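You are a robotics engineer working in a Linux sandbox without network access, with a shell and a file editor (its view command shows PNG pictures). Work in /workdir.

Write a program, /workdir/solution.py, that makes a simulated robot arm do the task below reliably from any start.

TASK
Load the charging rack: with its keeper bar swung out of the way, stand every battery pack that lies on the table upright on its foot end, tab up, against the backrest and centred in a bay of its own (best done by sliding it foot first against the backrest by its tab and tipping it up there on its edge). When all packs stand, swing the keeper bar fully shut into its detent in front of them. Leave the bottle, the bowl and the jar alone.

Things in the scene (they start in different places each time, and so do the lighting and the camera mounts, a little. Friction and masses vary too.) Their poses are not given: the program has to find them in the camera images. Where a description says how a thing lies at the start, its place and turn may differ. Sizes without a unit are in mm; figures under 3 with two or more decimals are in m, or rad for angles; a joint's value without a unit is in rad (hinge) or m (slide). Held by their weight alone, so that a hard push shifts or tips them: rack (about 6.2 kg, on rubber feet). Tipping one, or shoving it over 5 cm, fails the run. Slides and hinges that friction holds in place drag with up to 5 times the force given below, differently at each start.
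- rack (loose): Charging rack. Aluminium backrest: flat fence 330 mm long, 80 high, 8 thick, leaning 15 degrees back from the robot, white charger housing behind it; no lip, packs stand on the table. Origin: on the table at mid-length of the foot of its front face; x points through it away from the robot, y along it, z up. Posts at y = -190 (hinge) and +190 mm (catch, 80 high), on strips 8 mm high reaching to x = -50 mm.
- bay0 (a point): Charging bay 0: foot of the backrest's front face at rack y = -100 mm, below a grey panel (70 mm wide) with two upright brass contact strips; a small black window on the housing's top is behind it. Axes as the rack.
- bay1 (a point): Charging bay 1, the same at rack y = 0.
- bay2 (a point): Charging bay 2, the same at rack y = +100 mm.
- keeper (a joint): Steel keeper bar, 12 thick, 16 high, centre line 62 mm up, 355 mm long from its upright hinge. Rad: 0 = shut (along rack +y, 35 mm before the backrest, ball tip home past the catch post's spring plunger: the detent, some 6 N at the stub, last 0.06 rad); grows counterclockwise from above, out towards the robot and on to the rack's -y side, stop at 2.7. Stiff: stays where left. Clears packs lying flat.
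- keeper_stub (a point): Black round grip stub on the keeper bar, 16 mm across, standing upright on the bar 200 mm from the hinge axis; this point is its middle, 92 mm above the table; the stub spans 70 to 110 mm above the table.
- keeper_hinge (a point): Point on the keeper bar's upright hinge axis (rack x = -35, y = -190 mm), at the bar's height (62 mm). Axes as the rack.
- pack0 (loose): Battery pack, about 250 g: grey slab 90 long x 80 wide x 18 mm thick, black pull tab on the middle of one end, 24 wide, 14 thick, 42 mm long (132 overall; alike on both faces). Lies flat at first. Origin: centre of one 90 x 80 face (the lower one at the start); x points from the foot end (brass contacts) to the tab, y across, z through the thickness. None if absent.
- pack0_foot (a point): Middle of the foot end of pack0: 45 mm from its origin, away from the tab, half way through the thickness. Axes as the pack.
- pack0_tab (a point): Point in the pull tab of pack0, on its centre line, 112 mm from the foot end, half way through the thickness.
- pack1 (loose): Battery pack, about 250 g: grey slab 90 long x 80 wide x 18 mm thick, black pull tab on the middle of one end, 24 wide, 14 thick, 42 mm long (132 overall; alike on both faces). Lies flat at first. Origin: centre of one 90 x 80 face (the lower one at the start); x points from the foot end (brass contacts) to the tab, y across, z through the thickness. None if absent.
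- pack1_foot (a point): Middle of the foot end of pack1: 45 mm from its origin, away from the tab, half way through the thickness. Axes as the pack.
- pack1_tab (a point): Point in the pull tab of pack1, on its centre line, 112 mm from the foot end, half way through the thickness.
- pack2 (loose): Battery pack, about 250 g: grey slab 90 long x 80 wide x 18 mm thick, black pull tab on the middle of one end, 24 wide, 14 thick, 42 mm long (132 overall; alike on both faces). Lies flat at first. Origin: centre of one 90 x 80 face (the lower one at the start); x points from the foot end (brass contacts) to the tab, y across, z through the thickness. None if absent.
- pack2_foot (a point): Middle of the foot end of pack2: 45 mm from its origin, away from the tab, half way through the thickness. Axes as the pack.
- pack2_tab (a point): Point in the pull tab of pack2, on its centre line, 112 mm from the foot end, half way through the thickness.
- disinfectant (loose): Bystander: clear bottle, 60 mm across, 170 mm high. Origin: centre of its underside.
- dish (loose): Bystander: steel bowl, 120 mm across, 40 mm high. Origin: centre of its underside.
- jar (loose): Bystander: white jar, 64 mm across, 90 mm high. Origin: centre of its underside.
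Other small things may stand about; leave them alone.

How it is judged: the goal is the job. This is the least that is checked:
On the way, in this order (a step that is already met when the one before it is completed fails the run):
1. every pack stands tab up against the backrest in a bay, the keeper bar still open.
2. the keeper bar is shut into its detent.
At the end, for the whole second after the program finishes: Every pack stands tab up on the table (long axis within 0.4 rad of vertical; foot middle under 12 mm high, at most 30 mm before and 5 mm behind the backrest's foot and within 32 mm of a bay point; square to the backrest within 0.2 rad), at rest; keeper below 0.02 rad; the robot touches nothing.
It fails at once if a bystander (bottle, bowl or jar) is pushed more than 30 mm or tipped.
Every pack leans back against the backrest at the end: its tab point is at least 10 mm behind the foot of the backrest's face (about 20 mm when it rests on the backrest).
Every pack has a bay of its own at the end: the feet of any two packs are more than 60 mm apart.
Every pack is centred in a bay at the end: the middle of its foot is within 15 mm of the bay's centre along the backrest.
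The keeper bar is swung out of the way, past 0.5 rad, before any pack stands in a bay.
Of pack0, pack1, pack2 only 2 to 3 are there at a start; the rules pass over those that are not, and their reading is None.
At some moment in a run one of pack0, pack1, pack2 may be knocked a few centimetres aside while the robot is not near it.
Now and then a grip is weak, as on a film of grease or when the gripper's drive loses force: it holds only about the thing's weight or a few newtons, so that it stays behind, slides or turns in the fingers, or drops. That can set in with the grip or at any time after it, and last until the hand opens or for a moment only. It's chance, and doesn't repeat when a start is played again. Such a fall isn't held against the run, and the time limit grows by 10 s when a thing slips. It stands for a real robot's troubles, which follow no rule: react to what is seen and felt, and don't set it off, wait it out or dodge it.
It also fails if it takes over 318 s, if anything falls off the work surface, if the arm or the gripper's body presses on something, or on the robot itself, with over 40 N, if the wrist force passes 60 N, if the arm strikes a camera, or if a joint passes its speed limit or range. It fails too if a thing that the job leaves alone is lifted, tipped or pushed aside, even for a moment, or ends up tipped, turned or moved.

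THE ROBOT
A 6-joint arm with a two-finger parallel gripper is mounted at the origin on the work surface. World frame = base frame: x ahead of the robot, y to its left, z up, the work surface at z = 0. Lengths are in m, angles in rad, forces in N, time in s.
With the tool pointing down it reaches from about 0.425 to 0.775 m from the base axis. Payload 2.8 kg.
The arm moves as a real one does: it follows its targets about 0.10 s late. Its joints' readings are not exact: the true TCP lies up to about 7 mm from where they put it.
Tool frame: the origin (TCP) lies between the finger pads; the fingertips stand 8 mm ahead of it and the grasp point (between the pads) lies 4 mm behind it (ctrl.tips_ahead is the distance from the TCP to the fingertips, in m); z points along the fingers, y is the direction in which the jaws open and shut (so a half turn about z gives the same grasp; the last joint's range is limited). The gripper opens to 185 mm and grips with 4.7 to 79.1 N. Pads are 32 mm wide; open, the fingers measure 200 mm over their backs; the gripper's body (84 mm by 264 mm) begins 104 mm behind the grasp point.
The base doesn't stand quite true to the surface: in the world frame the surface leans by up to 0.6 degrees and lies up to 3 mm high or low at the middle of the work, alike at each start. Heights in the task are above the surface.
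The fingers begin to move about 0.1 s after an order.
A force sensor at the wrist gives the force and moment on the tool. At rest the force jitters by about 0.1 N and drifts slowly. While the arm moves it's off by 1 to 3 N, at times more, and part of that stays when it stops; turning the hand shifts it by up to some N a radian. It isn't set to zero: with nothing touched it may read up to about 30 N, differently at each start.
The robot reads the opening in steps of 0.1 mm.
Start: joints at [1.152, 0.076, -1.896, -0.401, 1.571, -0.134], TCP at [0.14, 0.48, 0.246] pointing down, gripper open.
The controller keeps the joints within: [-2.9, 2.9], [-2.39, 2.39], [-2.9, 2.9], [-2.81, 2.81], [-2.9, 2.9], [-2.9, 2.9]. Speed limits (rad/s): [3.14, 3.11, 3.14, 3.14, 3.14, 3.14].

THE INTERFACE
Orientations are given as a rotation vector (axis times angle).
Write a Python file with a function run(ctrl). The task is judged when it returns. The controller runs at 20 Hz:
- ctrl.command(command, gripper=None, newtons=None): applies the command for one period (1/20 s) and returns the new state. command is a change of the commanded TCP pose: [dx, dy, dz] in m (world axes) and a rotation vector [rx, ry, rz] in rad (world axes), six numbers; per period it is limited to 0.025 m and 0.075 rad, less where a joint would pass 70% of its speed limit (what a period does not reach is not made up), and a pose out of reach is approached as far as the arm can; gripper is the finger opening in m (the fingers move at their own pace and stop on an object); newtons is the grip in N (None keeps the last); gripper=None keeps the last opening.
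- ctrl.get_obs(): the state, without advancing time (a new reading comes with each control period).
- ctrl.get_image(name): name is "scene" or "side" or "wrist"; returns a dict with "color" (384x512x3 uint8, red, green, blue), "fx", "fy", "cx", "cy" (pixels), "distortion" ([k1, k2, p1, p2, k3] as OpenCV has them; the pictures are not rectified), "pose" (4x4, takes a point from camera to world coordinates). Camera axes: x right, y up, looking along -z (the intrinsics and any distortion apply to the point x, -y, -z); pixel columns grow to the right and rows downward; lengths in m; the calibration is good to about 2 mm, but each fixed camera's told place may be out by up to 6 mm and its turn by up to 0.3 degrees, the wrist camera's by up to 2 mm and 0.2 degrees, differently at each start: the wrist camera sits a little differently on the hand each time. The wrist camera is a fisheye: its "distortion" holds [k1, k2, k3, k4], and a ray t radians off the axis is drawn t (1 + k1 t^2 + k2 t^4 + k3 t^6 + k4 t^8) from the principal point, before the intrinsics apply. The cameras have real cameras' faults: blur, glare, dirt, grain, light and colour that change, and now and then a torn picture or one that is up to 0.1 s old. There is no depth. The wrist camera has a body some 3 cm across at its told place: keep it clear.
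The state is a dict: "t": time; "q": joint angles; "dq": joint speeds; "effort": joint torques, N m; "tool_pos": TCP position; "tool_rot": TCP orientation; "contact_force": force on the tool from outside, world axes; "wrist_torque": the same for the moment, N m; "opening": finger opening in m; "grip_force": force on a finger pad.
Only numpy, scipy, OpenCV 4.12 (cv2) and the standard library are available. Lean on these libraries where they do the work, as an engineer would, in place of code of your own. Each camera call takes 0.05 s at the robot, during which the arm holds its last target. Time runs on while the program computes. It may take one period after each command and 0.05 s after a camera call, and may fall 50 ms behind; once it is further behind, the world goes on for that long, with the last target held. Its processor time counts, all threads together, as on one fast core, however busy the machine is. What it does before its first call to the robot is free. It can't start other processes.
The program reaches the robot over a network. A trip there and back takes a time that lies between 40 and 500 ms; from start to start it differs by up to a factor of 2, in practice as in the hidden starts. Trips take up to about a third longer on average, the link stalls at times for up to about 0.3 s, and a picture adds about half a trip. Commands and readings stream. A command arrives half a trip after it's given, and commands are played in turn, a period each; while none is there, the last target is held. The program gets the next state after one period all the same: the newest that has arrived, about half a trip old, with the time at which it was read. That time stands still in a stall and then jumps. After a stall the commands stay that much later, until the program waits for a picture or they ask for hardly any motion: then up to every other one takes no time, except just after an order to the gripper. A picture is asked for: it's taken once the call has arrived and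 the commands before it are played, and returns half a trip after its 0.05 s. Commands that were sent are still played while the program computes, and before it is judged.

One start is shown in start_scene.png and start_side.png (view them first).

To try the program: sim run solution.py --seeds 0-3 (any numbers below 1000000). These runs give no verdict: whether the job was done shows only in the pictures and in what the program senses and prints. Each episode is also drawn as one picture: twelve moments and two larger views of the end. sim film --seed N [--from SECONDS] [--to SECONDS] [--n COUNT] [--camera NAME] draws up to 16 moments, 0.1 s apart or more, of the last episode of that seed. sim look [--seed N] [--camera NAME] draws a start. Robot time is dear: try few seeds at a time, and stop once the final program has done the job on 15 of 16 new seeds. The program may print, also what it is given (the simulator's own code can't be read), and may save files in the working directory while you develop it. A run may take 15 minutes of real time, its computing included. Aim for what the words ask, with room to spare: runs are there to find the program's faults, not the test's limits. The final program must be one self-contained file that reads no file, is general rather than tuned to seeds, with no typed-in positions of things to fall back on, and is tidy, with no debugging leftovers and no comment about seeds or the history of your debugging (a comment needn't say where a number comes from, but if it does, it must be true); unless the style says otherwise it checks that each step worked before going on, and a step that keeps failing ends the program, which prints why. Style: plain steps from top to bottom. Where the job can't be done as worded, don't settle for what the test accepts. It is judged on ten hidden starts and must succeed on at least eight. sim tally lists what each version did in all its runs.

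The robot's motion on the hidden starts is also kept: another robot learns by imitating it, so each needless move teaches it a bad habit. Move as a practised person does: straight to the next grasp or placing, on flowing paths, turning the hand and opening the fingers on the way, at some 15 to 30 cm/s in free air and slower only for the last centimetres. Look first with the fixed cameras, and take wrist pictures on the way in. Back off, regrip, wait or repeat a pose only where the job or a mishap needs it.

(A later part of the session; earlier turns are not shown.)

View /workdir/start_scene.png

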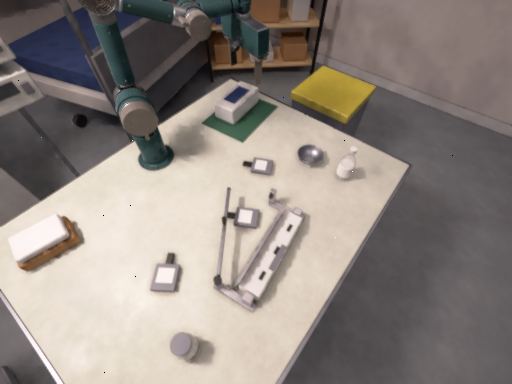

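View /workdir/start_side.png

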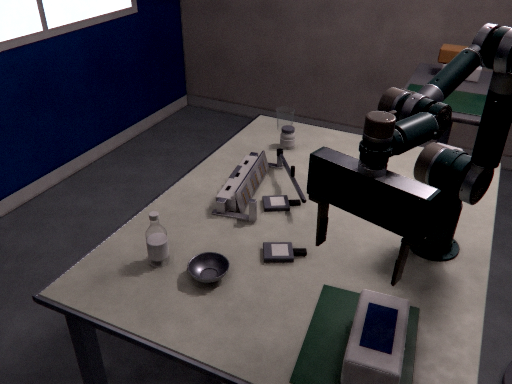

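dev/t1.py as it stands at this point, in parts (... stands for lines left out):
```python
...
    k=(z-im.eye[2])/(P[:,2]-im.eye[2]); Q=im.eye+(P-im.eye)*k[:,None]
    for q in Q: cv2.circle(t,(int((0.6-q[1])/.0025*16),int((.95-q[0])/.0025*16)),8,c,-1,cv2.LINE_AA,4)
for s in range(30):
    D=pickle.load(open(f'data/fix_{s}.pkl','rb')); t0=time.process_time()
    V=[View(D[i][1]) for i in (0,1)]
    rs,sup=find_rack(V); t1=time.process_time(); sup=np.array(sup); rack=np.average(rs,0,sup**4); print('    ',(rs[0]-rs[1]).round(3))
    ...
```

```bash
cd /workdir; python3 - <<'E'
s=open('dev/part1.py').read()
s=s[:s.index("# ---------------------------------------------------------------- finding the things")]
s=s.replace("from scipy.ndimage import convolve1d, map_coordinates\n","from scipy.ndimage import convolve1d\nfrom scipy.optimize import least_squares\n")
s=s.replace("from functools import lru_cache\n","from functools import lru_cache\nfrom itertools import combinations\n")
s=s.replace('''HOUSING_MARKS = join(*(dark_patch(y * Y + 0.048 * Z, X, Y, (0.0685, 0.0805), (-0.015, 0.015)) for y in BAYS),
                     dark_patch(0.048 * Z, X, Y, (0.080, 0.099), (-0.070, 0.030)))
''','''HOUSING_MARKS = join(*(dark_patch(y * Y + 0.048 * Z, X, Y, (0.0685, 0.0805), (-0.015, 0.015)) for y in BAYS),
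                     edges(0.048 * Z + 0.080 * X + spread(-0.070, -0.018) * Y, Y, -X),
                     *(edges(0.048 * Z + y * Y + spread(0.080, 0.099) * X, X, np.sign(y) * Y) for y in (-0.070, 0.030)))
HINGE_CAP = disc_rim(HINGE + 0.079 * Z, 0.012, True, 12)
''')
s=s.replace("join(HOUSING_MARKS, *bays)","join(HOUSING_MARKS, HINGE_CAP, *bays)")
s=s.replace('''    return to_world(rack, HINGE + radius * np.array([-np.sin(angle), np.cos(angle), 0]))
''','''    return to_world(rack, HINGE + radius * (np.multiply.outer(np.cos(angle), Y) - np.multiply.outer(np.sin(angle), X)))


def keeper_polar(rack, points):
    """The keeper angle at which the bar points at each point, and the point's distance from the hinge."""
    x, y, _ = (to_local(rack, points) - HINGE).T
    return np.arctan2(-x, y), np.hypot(x, y)
''')
s=s.replace('''    foot = keeper_point(rack, angle, 0)
    axis = keeper_point(rack, angle, 1) - foot
''','''    foot = to_world(rack, HINGE)
    axis = (keeper_point(rack, angle, 1) - foot)[..., None, :]
''')
s+='''# ---------------------------------------------------------------- finding the things

WORK_AREA = ((0.20, 0.90), (-0.66, 0.66))
PACK_SUPPORT = 0.72


def shifted(shape, shifts):
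    return shape._replace(at=shape.at + shifts[:, None])


def locate_rack(view, guess, spread_out, leeway, filled=()):
    """The rack's pose in one view and its support, sought within spread_out of the guess."""
    def model(rack, eye):
        return rack_edges(rack, eye, filled)
    shifts = table_grid(((-spread_out, spread_out + 1e-6),) * 2, spread_out / 5, 0).reshape(-1, 3)
    shift = shifts[view.support(shifted(model(guess, view.eye), shifts)).argmax()]
    rack, support = fit([view], model, guess + [*shift, 0], leeway)
    return rack, support[0]


def find_keeper(view, rack, angles):
    """The support for each keeper angle, allowing for the hinge being a little off."""
    sideways = (keeper_point(rack, angles + np.pi / 2, 1) - to_world(rack, HINGE))[:, None]
    shape = keeper_edges(rack, angles, view.eye)
    return np.max([view.support(shape._replace(at=shape.at + off * sideways)) for off in (-0.004, 0, 0.004)], axis=0)


def find_lying_packs(view, area, height, count, height_leeway=0.002):
    """The packs that lie in one picture, as (support, pose)."""
    found = []
    for x, y, yaw in sweep([view], "pack", area, height + PACK_THICKNESS, count):
        pack, support = fit([view], lying_edges, [x, y, height, yaw], [0.01, 0.01, height_leeway, 0.15])
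        found.append((support[0], pack))
    return found


def find_stance(views, rack, bay):
    """How a pack stands in or near a bay (see standing_edges), and the support for that."""
    def lean_on_backrest(gap):
        return np.arctan(np.tan(LEAN) + gap / BACKREST_HEIGHT)
    stances = ([(-gap, lean_on_backrest(gap)) for gap in (0, 0.004, 0.008, 0.013, 0.018)]
               + [(-gap, 0) for gap in np.arange(0, 0.04, 0.003)])
    ys = BAYS[bay] + np.arange(-0.054, 0.055, 0.002)
    shifts = np.outer(ys, turn(rack[3]) @ Y)
    support = np.mean([[view.support(shifted(standing_edges(rack, (x, 0, lean), view.eye), shifts))
                        for x, lean in stances] for view in views], axis=0)
    best, along = np.unravel_index(support.argmax(), support.shape)
    stance, support = fit(views, lambda p, eye: standing_edges(rack, p, eye),
                          [stances[best][0], ys[along], stances[best][1]], [0.002, 0.003, 0.03], (2, 1.5))
    return stance, support.mean()


def tab_position(stance, distance):
    """The point of a standing pack's centre line at a distance from its foot, in the rack's frame."""
    x, y, lean = stance
    return np.array([x, y, 0]) + pitched(0, np.pi / 2 + lean) @ [-distance, 0, -PACK_THICKNESS / 2]


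def stands_well(stance, bay):
    return abs(stance[1] - BAYS[bay]) < 0.010 and stance[0] > -0.008 and 0.014 < tab_position(stance, 0.112)[0] < 0.028


def find_bystanders(views, rack, packs):
    """The bottle, bowl and jar as (base, radius, height); one that can't be made out is left out."""
    bases = table_grid(((0.3, 0.86), WORK_AREA[1]), 0.009, rack[2]).reshape(-1, 3)
    local, (angle, radius) = to_local(rack, bases), keeper_polar(rack, bases)
    free = (np.hypot(*bases.T[:2]) > 0.45) & (abs(local[:, 1]) > 0.225) & ~((radius < 0.38) & (angle > 0) & (angle < 2.4))
    for pack in packs:
        free &= np.linalg.norm(bases - pack_point(pack, 0.055), axis=1) > 0.07
    bases = bases[free]
    kinds = [(bowl_edges, 0.060, 0.040), (jar_edges, 0.032, 0.090), (bottle_edges, 0.030, 0.170)]
    support = np.array([np.mean([view.support(model(bases[:, None], view.eye)) for view in views], axis=0)
                        for model, _, _ in kinds])
    found = []
    while support.max() > 0.42:
        kind, place = np.unravel_index(support.argmax(), support.shape)
        found.append((bases[place], *kinds[kind][1:]))
        support[kind] = 0
        support[:, np.linalg.norm(bases - bases[place], axis=1) < kinds[kind][1] + 0.045] = 0
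    return found


class Scene:
    """What is known of the table. Each fixed camera is shifted so that it agrees on where the rack is."""

    def __init__(self, ctrl):
        self.ctrl = ctrl
        self.lying, self.filled, self.absent = [], set(), []
        for _ in range(4):
            views = [View(ctrl.get_image(name)) for name in ("scene", "side")]
            fits = [[locate_rack(view, np.array([x, y, 0, yaw]), 0.013, [0.01, 0.01, 0.001, 0.04]) for view in views]
                    for x, y, yaw in sweep(views, "rack", WORK_AREA, 0.048, 3, slack=5)]
            racks, support = map(np.array, zip(*max(fits, key=lambda pair: pair[0][1] + pair[1][1])))
            self.rack = np.average(racks, axis=0, weights=support ** 2)
            self.rack_seen_at = dict(zip(("scene", "side"), racks[:, :3]))
            for view, rack in zip(views, racks):
                view.eye = view.eye + self.rack[:3] - rack[:3]
            angles = np.arange(0, 2.7, 0.015)
            keeper_support = np.mean([find_keeper(view, self.rack, angles) for view in views], axis=0)
            self.keeper = angles[keeper_support.argmax()]
            if support.mean() > 0.4 and keeper_support.max() > 0.4:
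                break
        else:
            raise Failure("the rack and its keeper can't be made out in the pictures")
        self.bystanders = []
        self.update_lying(views)
        self.bystanders = find_bystanders(views, self.rack, self.lying)

    def view(self, name):
        return View(self.ctrl.get_image(name), self.rack[:3] - self.rack_seen_at[name])

    def move_rack(self, rack):
        """Takes a better pose of the rack; what the fixed cameras placed moves along."""
        shift = rack[:3] - self.rack[:3]
        self.rack = rack
        self.lying = [pack + [*shift, 0] for pack in self.lying]
        self.bystanders = [(base + shift, radius, height) for base, radius, height in self.bystanders]

    def could_lie_at(self, pack):
        middle = pack_point(pack, 0.05)
        x, y, _ = to_local(self.rack, middle)
        taken = [(base, radius + 0.015) for base, radius, _ in self.bystanders] + [(place, 0.02) for place in self.absent]
        return (np.hypot(*middle[:2]) > 0.3 and not (x > -0.02 and abs(y) < 0.22)
                and all(np.linalg.norm(middle - place) > radius for place, radius in taken))

    def update_lying(self, views):
        """Notes the packs that lie in the pictures, and keeps those that may be hidden. True if none is."""
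        candidates = [found for view in views for found in find_lying_packs(view, WORK_AREA, self.rack[2], 5)]
        seen = []
        for support, pack in sorted(candidates, key=lambda found: -found[0]):
            if support > PACK_SUPPORT and self.could_lie_at(pack) and all(apart(pack, other) > 0.06 for other in seen):
                seen.append(pack)
        hidden = [old for old in self.lying if all(apart(old, pack) > 0.075 for pack in seen)]
        self.lying = (seen + hidden)[:len(BAYS)]
        return not hidden

    def survey(self):
        if not self.update_lying([self.view("scene")]):
            self.update_lying([self.view("side")])


def pack_point(pack, distance):
    """The point of the table under a lying pack's centre line, at a distance from its foot."""
    return to_world(pack, -distance * X)


def apart(pack, other):
    return np.linalg.norm(pack_point(pack, 0.05) - pack_point(other, 0.05))


# ---------------------------------------------------------------- the arm

PERIOD = 0.05
FREE_SPEED, TURN_SPEED = 0.28, 1.2
TRAVEL_HEIGHT = 0.175
CLOSEST_REACH = 0.41
READY_OPENING = 0.046


def curve(controls, degree=2, count=120):
    """A smooth path from the first pose to the last, drawn towards those between."""
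    controls = np.array(controls, float)
    degree = min(degree, len(controls) - 1)
    knots = np.r_[np.zeros(degree), np.linspace(0, 1, len(controls) - degree + 1), np.ones(degree)]
    return BSpline(knots, controls, degree)(np.linspace(0, 1, count))


def hand_pose(point, yaw):
    """A pose of the hand pointing down, its yaw chosen within the last joint's range."""
    bearing = np.arctan2(point[1], point[0])
    return np.r_[point, bearing + np.clip(wrap(yaw - bearing), -2.65, 2.65)]


class Arm:
    """The hand always points down; its pose is [x, y, z, yaw], yaw towards the wrist camera."""

    def __init__(self, ctrl):
        self.ctrl = ctrl
        self.state = ctrl.get_obs()
        self.target = self.pose

    @property
    def pose(self):
        ahead = Rotation.from_rotvec(self.state["tool_rot"]).apply(X)
        return hand_pose(self.state["tool_pos"], np.arctan2(ahead[1], ahead[0]))

    @property
    def opening(self):
        return self.state["opening"]

    @property
    def force(self):
        return np.array(self.state["contact_force"])

    def step(self, target, opening=None, newtons=None):
        change = target - self.target
        self.state = self.ctrl.command([*change[:3], 0, 0, change[3]], gripper=opening, newtons=newtons)
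        self.target = np.array(target)

    def hold(self, seconds, opening=None, newtons=None):
        for _ in range(round(seconds / PERIOD)):
            self.step(self.target, opening, newtons)

    def follow(self, path, speed=FREE_SPEED, end_speed=0.1, opening=None, newtons=None, stop=None):
        """Runs along a path, easing in and out. False if stop() or a collision ended it early."""
        path = np.vstack([self.target, path])
        lengths = np.linalg.norm(np.diff(path[:, :3], axis=0), axis=1)
        remaining = np.cumsum(lengths[::-1])[::-1] - lengths / 2
        speeds = np.minimum(speed, end_speed + 4 * np.maximum(remaining - end_speed / 5, 0))
        times = np.r_[0, np.cumsum(np.maximum(lengths / speeds, abs(np.diff(path[:, 3])) / TURN_SPEED) + 1e-9)]
        window = np.hanning(11)[1:-1]
        ticks = np.arange(-3, times[-1] / PERIOD + 5) * PERIOD
        poses = np.column_stack([np.interp(ticks, times, column) for column in path.T])
        at_rest = self.force
        for pose in convolve1d(poses, window / window.sum(), axis=0, mode="nearest"):
            self.step(pose, opening, newtons)
            opening = newtons = None
            if np.linalg.norm(self.force - at_rest) > 30:
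                self.give_way()
                return False
            if stop and stop():
                return False
        return True

    def give_way(self):
        """Takes the target back to where the hand was last felt to be."""
        start, end = self.target, self.pose
        count = int(np.max(abs(end - start) / [0.012, 0.012, 0.012, 0.06])) + 1
        for pose in np.linspace(start, end, count + 1)[1:]:
            self.step(pose)

    def travel(self, goal, clear_at):
        """Rises straight to the height clear_at, then arcs over everything and down to the goal."""
        start = self.target
        if np.linalg.norm((goal - start)[:2]) < 0.02 and abs(goal[3] - start[3]) < 0.2:
            controls = [start, np.r_[start[:2], max(start[2], goal[2]), start[3]], goal]
        else:
            middle = (start + goal) / 2
            middle[:2] *= max(1, 0.5 / np.hypot(*middle[:2]))
            middle[2] = max(middle[2], TRAVEL_HEIGHT)
            controls = [start, middle, goal]
            if start[2] < clear_at:
                controls[1:1] = [np.r_[start[:2], height, start[3]] for height in (clear_at - 0.01, max(clear_at, TRAVEL_HEIGHT))]
            if goal[2] < TRAVEL_HEIGHT - 0.02:
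                controls.insert(-1, np.r_[goal[:2], TRAVEL_HEIGHT, goal[3]])
        if not self.follow(curve(controls), opening=READY_OPENING):
            raise Failure("the hand ran into something on its way")

    def descend(self, goal):
        above = np.r_[goal[:2], goal[2] + 0.7 * (self.target[2] - goal[2]), goal[3]]
        return self.follow(curve([self.target, above, (above + goal) / 2, goal]), end_speed=0.04)

    def grip(self, width, newtons):
        """Closes the fingers; True if they stop on something of this width."""
        self.hold(0.3, 0.0, newtons)
        for _ in range(24):
            if self.holds(width) and self.state["grip_force"] > 2:
                return True
            self.hold(PERIOD)
        return self.holds(width)

    def holds(self, width):
        return abs(self.opening - width) < 0.003

    def release(self, opening=READY_OPENING):
        self.hold(0.15, opening)

    def look(self, settle=0.2):
        self.hold(settle)
        view = View(self.ctrl.get_image("wrist"))
        self.state = self.ctrl.get_obs()
        view.mask_hand(self.pose, self.opening)
        return view


# ---------------------------------------------------------------- planning

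GRIP_AT = 0.117         # from a pack's foot to the middle of the pads
GRIP_HEIGHT = 0.012     # of the TCP on a lying pack: the fingertips clear the table by 4 mm
SLIDE_LIFT = 0.004
CARRY_LIFT = 0.095
STAND_OFF = 0.014

# Upright cylinders (x, y, radius, bottom, top) that cover the held pack, the fingers and the gripper's body.
HAND_AND_PACK = np.array([(GRIP_AT - x, y, 0.016, 0, 0.025) for x in (0.014, 0.045, 0.076) for y in (-0.026, 0, 0.026)]
                         + [(0, y, 0.018, 0, 0.11) for y in (-0.016, 0.016)]
                         + [(0, y, 0.025, 0.105, 0.2) for y in (-0.045, 0.045)]
                         + [(0, y, 0.048, 0.115, 0.2) for y in (-0.1, -0.05, 0, 0.05, 0.1)])


def obstacles(scene, moving):
    """All but the moving pack as rounded boxes (x, y, yaw, half length, half width, radius, bottom, top)."""
    def box(pose, x, y, *size):
        return (*to_world(pose, [x, y, 0])[:2], pose[3], *size)
    rack = scene.rack
    keeper = np.r_[to_world(rack, HINGE), rack[3] + scene.keeper]
    boxes = [box(rack, 0.055, 0, 0.055, 0.165, 0, 0, 0.08),
             box(rack, 0.025, -0.19, 0.075, 0.012, 0, 0, 0.08), box(rack, 0.022, 0.188, 0.078, 0.018, 0, 0, 0.08),
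             box(keeper, 0, BAR_LENGTH / 2, 0, BAR_LENGTH / 2, 0.007, 0.054, 0.07),
             box(keeper, 0, STUB_RADIUS, 0, 0, 0.008, 0.054, 0.11)]
    boxes += [box(rack, 0.005, BAYS[bay], 0.025, 0.04, 0, 0, 0.13) for bay in scene.filled]
    boxes += [(*base[:2], 0, 0, 0, radius + 0.006, 0, height) for base, radius, height in scene.bystanders]
    for pack in scene.lying:
        if pack is not moving:
            boxes += [box(pack, -0.045, 0, 0.045, 0.04, 0, 0, 0.018), box(pack, -0.111, 0, 0.021, 0.012, 0, 0, 0.018)]
    return np.array(boxes)


def clearances(path, boxes, lift):
    """For each pose (x, y, yaw) of the hand holding a pack, the distance to each box."""
    part, box = np.nonzero((HAND_AND_PACK[:, None, 3] + lift < boxes[:, 7]) & (HAND_AND_PACK[:, None, 4] + lift > boxes[:, 6]))
    parts, boxes = HAND_AND_PACK[part], boxes[box]
    places = (path[:, :1] + 1j * path[:, 1:2]) + np.exp(1j * path[:, 2:]) * (parts[:, 0] + 1j * parts[:, 1])
    local = (places - boxes[:, 0] - 1j * boxes[:, 1]) * np.exp(-1j * boxes[:, 2])
    x, y = abs(local.real) - boxes[:, 3], abs(local.imag) - boxes[:, 4]
    distance = np.hypot(np.maximum(x, 0), np.maximum(y, 0)) + np.minimum(np.maximum(x, y), 0) - boxes[:, 5] - parts[:, 2]
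    return np.minimum.reduceat(distance[:, np.argsort(box, kind="stable")], np.unique(np.sort(box), return_index=True)[1], axis=1)


def plan_path(scene, pack, bay, lift):
    """A short, smooth path (x, y, yaw) of the hand with a pack to just before a bay, and whether it is clear."""
    start = hand_pose(pack_point(pack, GRIP_AT), pack[3])[[0, 1, 3]]
    goal = np.r_[to_world(scene.rack, [-GRIP_AT - STAND_OFF, BAYS[bay], 0])[:2], scene.rack[3]]
    boxes, blend = obstacles(scene, pack), curve(np.eye(6), 3, 36)
    ends = clearances(np.array([start, goal]), boxes, lift)
    margin = np.minimum(0.022, np.linspace(*ends, len(blend)) + 0.1 * np.sin(np.linspace(0, np.pi, len(blend)))[:, None])
    reach = min(CLOSEST_REACH, np.hypot(*start[:2]))

    def path_of(middle):
        return blend @ np.vstack([start, middle.reshape(-1, 3), goal])

    def costs(middle):
        path = path_of(middle)
        return np.r_[(np.diff(path, axis=0) * [1, 1, 0.12]).ravel(), 4 * (np.diff(path, 2, axis=0) * [1, 1, 0.12]).ravel(),
                     4 * np.maximum(margin - clearances(path, boxes, lift), 0).ravel(),
                     np.maximum(reach - np.hypot(*path.T[:2]), 0)]

    for back in (0, 0.07, 0.15):
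        guess = np.linspace(start, goal, 6)[1:-1] - back * turn(scene.rack[3]) @ X
        path = path_of(least_squares(costs, guess.ravel(), x_scale=np.tile([1, 1, 8], 4), ftol=0.005, max_nfev=25).x)
        if np.all(clearances(path, boxes, lift) > np.minimum(0.008, ends.min(axis=0) - 0.003)) \\
                and np.hypot(*path.T[:2]).min() > reach - 0.025:
            return path, True
    return path, False


def choose_pack(scene):
    """The next pack and its bay: bays go to the packs in their order along the rack, and the nearest goes first."""
    free = [bay for bay in range(len(BAYS)) if bay not in scene.filled]
    packs = sorted(scene.lying[:len(free)], key=lambda pack: to_local(scene.rack, pack_point(pack, 0.06))[1])

    def distance(pack, bay):
        return np.linalg.norm(to_local(scene.rack, pack[:3]) - BAYS[bay] * Y)
    bays = min(combinations(free, len(packs)), key=lambda bays: sum(map(distance, packs, bays)))
    pairs = sorted(zip(packs, bays), key=lambda pair: distance(*pair))
    return next((pair for pair in pairs if plan_path(scene, *pair, 0)[1]), pairs[0])


def keeper_gaps(scene, angle):
    """Each lying pack's tab's distance from the bar; negative on the side away from the bays."""
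    tabs = np.reshape([pack_point(pack, GRIP_AT) for pack in scene.lying], (-1, 3))
    bearing, radius = keeper_polar(scene.rack, tabs)
    bearing = bearing + 2 * np.pi * (bearing < -1.5)
    beyond_tip = np.maximum(radius * np.cos(angle - bearing) - BAR_LENGTH, 0)
    return np.sign(angle - bearing) * np.hypot(radius * np.sin(np.minimum(abs(angle - bearing), np.pi / 2)), beyond_tip)


def choose_keeper_angle(scene):
    """The least opening that leaves the tabs free, if possible all on the bays' side, and spares the bystanders."""
    widest = 2.62
    for base, size, _ in scene.bystanders:
        bearing, radius = keeper_polar(scene.rack, base)
        if bearing > 2 and radius < BAR_LENGTH + size + 0.02:
            widest = min(widest, bearing - np.arcsin(min(1, (size + 0.025) / radius)))

    def cost(angle):
        gaps = keeper_gaps(scene, angle)
        return 0.1 * angle + np.sum((gaps < 0) + 5 * (abs(gaps) < 0.045) + 8 * np.maximum(0.09 - abs(gaps), 0))
    return min(np.arange(1.5, widest + 0.01, 0.02), key=cost)


# ---------------------------------------------------------------- the keeper

STUB_WIDTH = 0.016
STUB_GRIP_HEIGHT = 0.092
STUB_LOOK_HEIGHT = 0.170
OVER_STUB = 0.130


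def stub_pose(rack, angle, height):
    """The hand at the stub with its jaws along the stub's way."""
    return hand_pose(keeper_point(rack, angle, STUB_RADIUS) + height * Z, rack[3] + angle - np.pi / 2)


def go_above_stub(arm, scene):
    arm.travel(stub_pose(scene.rack, scene.keeper, STUB_LOOK_HEIGHT), OVER_TABS)


def sight_keeper(arm, scene, settle=0.2):
    """Measures the keeper's angle with the wrist camera, and returns the rack's pose as it fits the bar."""
    for _ in range(3):
        view = arm.look(settle)
        rack, rack_support = locate_rack(view, scene.rack, 0.015, [0.006, 0.006, 0.005, 0.015], scene.filled)
        if rack_support > 0.45:
            scene.move_rack(rack)
        angles = scene.keeper + np.arange(-0.3, 0.3, 0.006)
        angle = angles[find_keeper(view, scene.rack, angles).argmax()]
        found, support = fit([view], lambda p, eye: keeper_edges(scene.rack, p[0], eye), [angle], [0.03])
        if support[0] > 0.35:
            scene.keeper = found[0]
            return
    raise Failure("the keeper isn't where it should be")


def take_stub(arm, scene):
    for _ in range(3):
        sight_keeper(arm, scene)
        if arm.descend(stub_pose(scene.rack, scene.keeper, STUB_GRIP_HEIGHT)) and arm.grip(STUB_WIDTH, 12):
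            return
        arm.release()
        go_above_stub(arm, scene)
    raise Failure("the keeper's stub can't be gripped")


def swing_keeper(arm, scene, angle, end_speed, stop=None):
    """Swings the gripped keeper towards an angle and notes how far it came."""
    path = [stub_pose(scene.rack, a, STUB_GRIP_HEIGHT) for a in np.linspace(scene.keeper, angle, 200)]
    reached = [scene.keeper]

    def ended():
        if arm.opening < STUB_WIDTH - 0.003:
            return True
        reached.append(keeper_polar(scene.rack, arm.pose[:3])[0])
        return stop is not None and stop(reached[-1])
    done = arm.follow(path, 0.22, end_speed, stop=ended)
    scene.keeper = angle if done else reached[-1]
    return done


def open_keeper(arm, scene):
    for _ in range(4):
        go_above_stub(arm, scene)
        take_stub(arm, scene)
        done = swing_keeper(arm, scene, choose_keeper_angle(scene), 0.1)
        arm.release()
        if done:
            scene.update_lying([scene.view("scene"), scene.view("side")])
            return
    raise Failure("the keeper won't open")


def shut_keeper(arm, scene):
    """Starts with the hand above the stub."""
    for attempt in range(4):
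        take_stub(arm, scene)
        swing_keeper(arm, scene, -0.004 - 0.006 * attempt, 0.02)
        arm.hold(0.3)
        arm.release(0.034)
        arm.hold(0.2)
        arm.follow([arm.target + [0, 0, STUB_LOOK_HEIGHT - STUB_GRIP_HEIGHT, 0]])
        sight_keeper(arm, scene)
        if scene.keeper < 0.012:
            return
    raise Failure("the keeper won't go into its detent")


# ---------------------------------------------------------------- the packs

PACK_LOOK_HEIGHT = 0.095
OVER_TABS = 0.150
SLIDE_GRIP, CARRY_GRIP, PIVOT_GRIP = 16, 70, 9


def sight_pack(arm, scene, believed):
    """Measures a lying pack with the wrist camera; None if it isn't there."""
    x, y, _ = pack_point(believed, 0.06)
    area = ((x - 0.2, x + 0.2), (y - 0.2, y + 0.2))
    for _ in range(2):
        found = [pack for support, pack in find_lying_packs(arm.look(), area, believed[2], 3, 0.004) if support > 0.6]
        found = [pack for pack in found if apart(pack, believed) < 0.11
                 and all(apart(pack, other) > 0.03 for other in scene.lying if other is not believed)]
        if found:
            return min(found, key=lambda pack: apart(pack, believed))
    return None


def bring_to_bay(arm, scene, pack, bay):
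    """Grips a pack's tab and takes it to just before a bay; False if the hand loses it."""
    path, can_slide = plan_path(scene, pack, bay, 0)
    if not can_slide:
        path, clear = plan_path(scene, pack, bay, CARRY_LIFT - 0.01)
        if not clear:
            raise Failure("there is no clear way to take a pack to its bay")
    grip = np.r_[path[0, :2], pack[2] + GRIP_HEIGHT, path[0, 2]]
    if not (arm.descend(grip) and arm.grip(TAB_WIDTH, SLIDE_GRIP if can_slide else CARRY_GRIP)):
        return False
    table = np.linspace(pack[2], scene.rack[2], len(path))
    path = np.column_stack([path[:, :2], table + GRIP_HEIGHT + SLIDE_LIFT, path[:, 2]])
    if not can_slide:
        path = np.vstack([path + [0, 0, CARRY_LIFT, 0], curve([path[-1] + [0, 0, CARRY_LIFT, 0], path[-1]])])

    def lost():
        if arm.opening < TAB_WIDTH - 0.003:
            return True
        pack[:] = *to_world(arm.pose, GRIP_AT * X)[:2], scene.rack[2], arm.pose[3]
    return arm.follow(path, 0.2, 0.06, stop=lost)


def lean_over(tab):
    """The stroke that seats a nearly standing pack: the pads slide a little forward and down on its tab."""
    return [tab + [0.003, 0, -0.005]]


def tipping_arc(grip_at):
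    """Where the TCP goes, from the bay's point, while a pack turns up about its foot in the corner."""
    pitch = np.linspace(0, np.pi / 2 + LEAN, 80)
    sin, cos, half = np.sin(pitch), np.cos(pitch), PACK_THICKNESS / 2
    # The foot's lower edge slides back along the table as its upper edge comes down the backrest.
    edge_x = np.minimum(0, PACK_THICKNESS * (np.maximum(cos, 0) * np.tan(LEAN) - sin))
    edge_z = PACK_THICKNESS * np.maximum(-cos, 0)
    arc = np.column_stack([edge_x + half * sin - grip_at * cos, 0 * pitch, edge_z + half * cos + grip_at * sin])
    # The tab turns about the middle of its contact with the pads, so it creeps back and down in them.
    creep = np.outer((pitch / pitch[-1]) ** 2, [0.006, 0, 0.002])
    return arc + creep + (GRIP_HEIGHT - half) * Z


def tip_up(arm, scene, pack, bay):
    """Slides the held pack against the backrest and tips it up; False if it has slipped."""
    view = arm.look()
    rack, support = locate_rack(view, scene.rack, 0.006, [0.003, 0.003, 0.002, 0.008], scene.filled)
    if support > 0.35:
        scene.move_rack(rack)
    hand = arm.pose
    guesses = [[*to_world(hand, distance * X)[:2], scene.rack[2] + 0.001, hand[3], 0.02] for distance in np.arange(0.104, 0.136, 0.002)]

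    def model(p, eye):
        return lying_edges(p, eye, p[4])
    guess = max(guesses, key=lambda p: view.support(model(np.array(p), view.eye)))
    held, support = fit([view], model, guess, [0.003, 0.003, 0.002, 0.02, 0.02])
    grip_at, aside, _ = to_local(hand, held[:3])
    if support[0] < 0.5 or abs(grip_at - GRIP_AT) > 0.007:
        return False
    arc = tipping_arc(grip_at)
    arc[:, 2] = np.maximum(arc[:, 2], GRIP_HEIGHT + SLIDE_LIFT)
    points = to_world(scene.rack, np.vstack([arc, lean_over(arc[-1])]) + (BAYS[bay] - aside) * Y)
    path = np.column_stack([points, np.full(len(points), scene.rack[3])])
    path = np.vstack([np.linspace(arm.target, path[0], 10)[1:], path])
    speed = np.r_[np.full(10, 0.05), np.full(len(path) - 10, 0.13)]
    pack[:] = *to_world(scene.rack, BAYS[bay] * Y), scene.rack[3]
    return arm.follow(path, speed, 0.03, newtons=PIVOT_GRIP, stop=lambda: arm.opening < TAB_WIDTH - 0.003)


def reseat(arm, scene, bay, stance):
    """Takes a pack that stands badly by its tab and leans it on the backrest in the middle of its bay."""
    def hand_at(point):
        return np.r_[to_world(scene.rack, point + 0.002 * Z), scene.rack[3]]
    tab, seated = tab_position(stance, GRIP_AT), tab_position((0, BAYS[bay], LEAN), GRIP_AT)
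    arm.travel(hand_at(tab + 0.04 * Z), OVER_TABS)
    if arm.descend(hand_at(tab)) and arm.grip(TAB_WIDTH, PIVOT_GRIP):
        hanging = np.array([min(tab[0], 0.014), tab[1], seated[2] + 0.006])
        points = [hanging, [hanging[0], *seated[1:] + [0, 0.006]], seated + 0.002 * Z, *lean_over(seated)]
        arm.follow([hand_at(np.array(point)) for point in points], 0.05, 0.03)
        arm.hold(0.2)
    arm.release()


def inspect_bay(arm, scene, bay):
    """Looks at a bay from close by and reseats its pack if need be; notes whether a pack stands there."""
    for _ in range(4):
        arm.travel(np.r_[to_world(scene.rack, [-0.11, BAYS[bay], 0.16]), scene.rack[3]], OVER_TABS)
        view = arm.look()
        rack, support = locate_rack(view, scene.rack, 0.01, [0.003, 0.003, 0.002, 0.008], scene.filled | {bay})
        if support > 0.45:
            scene.move_rack(rack)
        stance, support = find_stance([view], scene.rack, bay)
        if support < 0.55:
            scene.filled.discard(bay)
            scene.update_lying([view])
            return
        if stands_well(stance, bay):
            scene.filled.add(bay)
            return
        reseat(arm, scene, bay, stance)
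    raise Failure(f"the pack in bay {bay} won't lean on the backrest")


def load_next_pack(arm, scene):
    """Stands one pack in a bay. After a slip it returns with the pack noted as lying where it was last held."""
    believed, bay = choose_pack(scene)
    low = arm.target[2] < 0.06
    arm.travel(hand_pose(pack_point(believed, GRIP_AT) + PACK_LOOK_HEIGHT * Z, believed[3]), OVER_TABS)
    pack = sight_pack(arm, scene, believed)
    scene.lying = [other for other in scene.lying if other is not believed]
    if pack is None:
        scene.absent.append(pack_point(believed, 0.05))
        scene.update_lying([scene.view("scene"), scene.view("side")])
        return
    scene.lying.append(pack)
    if abs(keeper_gaps(scene, scene.keeper)[-1]) < 0.038:
        open_keeper(arm, scene)
        return

    if not (bring_to_bay(arm, scene, pack, bay) and tip_up(arm, scene, pack, bay)):
        print("A pack slipped; taking it again.")
        arm.release()
        scene.survey()
        return
    arm.hold(0.15)
    arm.release()
    scene.lying.pop()
    scene.filled.add(bay)
    scene.survey()
    view = arm.look(0)
    rack, support = locate_rack(view, scene.rack, 0.006, [0.003, 0.003, 0.002, 0.008], scene.filled)
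    stance, support = find_stance([view], rack if support > 0.45 else scene.rack, bay)
    if support < 0.5 or not stands_well(stance, bay):
        inspect_bay(arm, scene, bay)


def all_packs_stand(arm, scene):
    """Checks from the fixed cameras, with the hand out of their way, and looks closer where in doubt."""
    views = [scene.view("scene"), scene.view("side")]
    scene.update_lying(views)
    stances = {bay: find_stance(views, scene.rack, bay) for bay in scene.filled}
    doubtful = [bay for bay, (stance, support) in stances.items() if support < 0.4 or not stands_well(stance, bay)]
    for bay in doubtful:
        inspect_bay(arm, scene, bay)
    return not scene.lying


# ---------------------------------------------------------------- the job

def load_rack(ctrl):
    scene = Scene(ctrl)
    arm = Arm(ctrl)
    open_keeper(arm, scene)
    for _ in range(14):
        if scene.lying and len(scene.filled) < len(BAYS):
            load_next_pack(arm, scene)
            continue
        go_above_stub(arm, scene)
        if all_packs_stand(arm, scene):
            break
    else:
        raise Failure("the packs won't all stand in their bays")
    if len(scene.filled) < 2:
        raise Failure("fewer than two packs were found")
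    go_above_stub(arm, scene)
    shut_keeper(arm, scene)
    print(f"Done: {len(scene.filled)} packs stand in the rack and the keeper is shut.")


def run(ctrl):
    try:
        load_rack(ctrl)
    except Failure as failure:
        print(f"Stopped: {failure}.")
'''
open('solution.py','w').write(s)
E
cat > dev/t1.py <<'E'
import sys,time;sys.path[:0]=['dev','.']
from u import *
from solution import *
import solution as S
class C:
    def __init__(s,D): s.D=list(D)
    def get_image(s,n): d=s.D.pop(0); s.D.append(d); return d[1]
T=[]
def px(q): return (int((0.6-q[1])/.0025*16),int((.95-q[0])/.0025*16))
def draw(t,P,c,eye,z=0.018):
    k=(z-eye[2])/(P[:,2]-eye[2]); Q=eye+(P-eye)*k[:,None]
    for q in Q: cv2.circle(t,px(q),8,c,-1,cv2.LINE_AA,4)
for s in range(30):
    D=pickle.load(open(f'data/fix_{s}.pkl','rb')); t0=time.process_time()
    sc=Scene(C(D)); t1=time.process_time()
    t=top(D[0][1],.018); eye=D[0][1]['pose'][:3,3]
    def dr(e,c): draw(t,e.at[e.seen],c,eye)
    dr(rack_edges(sc.rack,eye),(255,0,0)); dr(keeper_edges(sc.rack,sc.keeper,eye),(0,160,0))
    for p in sc.lying: dr(lying_edges(p,eye),(0,0,255))
    for b,r,h in sc.bystanders: dr(disc_rim(b+.018*Z,r,True),(255,0,255))
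    k0=sc.keeper; sc.keeper=choose_keeper_angle(sc); gaps=keeper_gaps(sc,sc.keeper); n=len(sc.lying)
    cv2.line(t,px(keeper_point(sc.rack,sc.keeper,0)),px(keeper_point(sc.rack,sc.keeper,.355)),(0,200,0),1,cv2.LINE_AA,4)
    out=[]
    while sc.lying:
        p,b=choose_pack(sc); path,ok=plan_path(sc,p,b,0); ok2=ok
        if not ok: path,ok2=plan_path(sc,p,b,.085)
        out.append((b,int(ok),int(ok2)))
        cv2.polylines(t,[np.array([px(q) for q in path])],False,(255,255,0) if ok else (255,0,0),1,cv2.LINE_AA,4)
        for q in path[::5]: cv2.line(t,px(q),px(q[:2]+.117*np.array([np.cos(q[2]),np.sin(q[2])])),(255,140,0),1,cv2.LINE_AA,4)
        sc.lying=[o for o in sc.lying if o is not p]; sc.filled.add(b)
    print(s,sc.rack.round(3),round(k0,2),round(sc.keeper,2),gaps.round(3),n,len(sc.bystanders),out,round(t1-t0,1),round(time.process_time()-t1,1))
    cv2.putText(t,str(s),(5,20),0,0.7,(255,0,0),2); T.append(t)
for nm,o in (('m',0),('m2',15)): cv2.imwrite(nm+'.png',np.vstack([np.hstack(T[o+i:o+i+3]) for i in range(0,15,3)])[...,::-1])
E
OMP_NUM_THREADS=1 python3 dev/t1.py
```

View /workdir/m.png

View /workdir/m2.png

```text
0 [ 0.675  0.048  0.    -0.148] 0.44 1.5 [0.337 0.1  ] 2 3 [(0, 1, 1), (2, 1, 1)] 3.0 0.3
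1 [ 0.669 -0.03  -0.     0.135] 0.34 2.0 [0.092 0.221] 2 3 [(1, 1, 1), (0, 1, 1)] 1.6 0.2
2 [ 0.67  -0.076 -0.    -0.122] 0.51 1.88 [0.344 0.09  0.669] 3 3 [(1, 1, 1), (0, 1, 1), (2, 1, 1)] 1.7 0.4
3 [ 0.698  0.026 -0.     0.027] 0.81 2.58 [0.521 0.091] 2 3 [(0, 1, 1), (2, 1, 1)] 1.6 0.3
4 [ 0.654 -0.034  0.    -0.124] 0.32 2.48 [0.439 0.091 0.225] 3 3 [(1, 1, 1), (2, 1, 1), (0, 1, 1)] 1.5 0.5
5 [ 0.641  0.089  0.    -0.062] 0.78 2.62 [0.047 0.531 0.19 ] 3 2 [(1, 1, 1), (2, 1, 1), (0, 1, 1)] 1.6 0.5
6 [ 0.7   -0.077  0.    -0.034] 0.94 2.2 [0.093 0.409] 2 3 [(0, 1, 1), (2, 1, 1)] 1.7 0.3
7 [ 0.7   -0.078 -0.    -0.083] 0.74 1.68 [0.461 0.36  0.092] 3 3 [(0, 1, 1), (1, 1, 1), (2, 1, 1)] 1.6 0.2
8 [ 0.675  0.04  -0.     0.087] 0.72 2.1 [0.469 0.093] 2 3 [(2, 1, 1), (0, 1, 1)] 1.3 0.2
9 [0.708 0.064 0.    0.082] 0.44 2.0 [0.523 0.116 0.091] 3 3 [(1, 1, 1), (2, 1, 1), (0, 1, 1)] 2.0 0.5
10 [ 0.699 -0.019  0.    -0.109] 0.27 2.46 [0.589 0.241 0.091] 3 3 [(1, 1, 1), (0, 1, 1), (2, 1, 1)] 2.0 0.3
11 [ 0.621 -0.118  0.    -0.139] 0.58 1.5 [0.409 0.553] 2 3 [(1, 1, 1), (2, 1, 1)] 1.6 0.5
12 [ 0.7   -0.027 -0.    -0.097] 0.39 2.3 [0.435 0.296 0.09 ] 3 3 [(1, 1, 1), (0, 1, 1), (2, 1, 1)] 2.1 0.8
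13 [ 0.692  0.059  0.    -0.075] 0.63 2.54 [0.095 0.443 0.287] 3 3 [(1, 1, 1), (2, 1, 1), (0, 1, 1)] 1.8 0.5
14 [0.688 0.046 0.    0.11 ] 1.05 2.2 [0.09  0.251 0.492] 3 3 [(1, 1, 1), (2, 1, 1), (0, 1, 1)] 1.8 0.4
15 [ 0.694 -0.017 -0.    -0.138] 1.03 1.5 [0.106 0.495] 2 3 [(1, 1, 1), (2, 1, 1)] 1.9 0.3
16 [ 0.699 -0.002 -0.    -0.047] 0.52 2.2 [0.095 0.231] 2 3 [(1, 1, 1), (0, 1, 1)] 1.7 0.3
17 [ 0.653 -0.01   0.    -0.036] 0.16 2.54 [0.094 0.505 0.221] 3 3 [(1, 1, 1), (2, 1, 1), (0, 1, 1)] 1.9 0.7
18 [ 0.67   0.071 -0.    -0.13 ] 0.75 1.5 [ 0.146 -0.229] 2 3 [(1, 1, 1), (0, 0, 1)] 1.8 0.9
19 [ 0.688  0.025  0.    -0.129] 0.75 2.62 [0.058 0.207 0.484] 3 3 [(1, 1, 1), (2, 1, 1), (0, 1, 1)] 2.0 0.5
20 [ 0.677 -0.04   0.     0.005] 0.46 2.1 [0.091 0.694 0.146] 3 3 [(1, 1, 1), (0, 1, 1), (2, 1, 1)] 2.0 0.5
21 [ 0.649  0.076  0.    -0.122] 1.03 1.5 [ 0.312 -0.24 ] 2 3 [(2, 1, 1), (0, 0, 1)] 1.5 1.4
22 [ 0.693 -0.017 -0.     0.045] 0.48 1.5 [0.534 0.115] 2 3 [(1, 1, 1), (2, 1, 1)] 1.9 0.3
23 [ 0.651 -0.082  0.    -0.114] 0.74 2.16 [0.094 0.319] 2 3 [(2, 1, 1), (0, 1, 1)] 2.2 0.4
24 [ 0.612 -0.078 -0.     0.002] 0.51 2.38 [0.331 0.094 0.508] 3 3 [(1, 1, 1), (2, 1, 1), (0, 1, 1)] 1.5 0.4
25 [ 0.659 -0.07  -0.    -0.044] 0.44 2.62 [0.452 0.069 0.294] 3 3 [(1, 1, 1), (0, 1, 1), (2, 1, 1)] 1.5 0.4
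26 [ 0.643  0.018 -0.     0.066] 0.45 1.5 [-0.113  0.518  0.204] 3 3 [(1, 1, 1), (2, 1, 1), (0, 0, 1)] 1.3 1.4
27 [ 0.685  0.008 -0.    -0.054] 0.9 1.5 [ 0.232  0.506 -0.091] 3 3 [(1, 1, 1), (2, 1, 1), (0, 0, 1)] 1.8 1.8
28 [ 0.666 -0.019 -0.    -0.141] 0.16 2.62 [0.078 0.514 0.133] 3 3 [(1, 1, 1), (0, 1, 1), (2, 1, 1)] 1.7 0.5
29 [ 0.674 -0.001 -0.    -0.072] 1.08 2.62 [0.064 0.166] 2 3 [(1, 1, 1), (0, 1, 1)] 1.5 0.4
```

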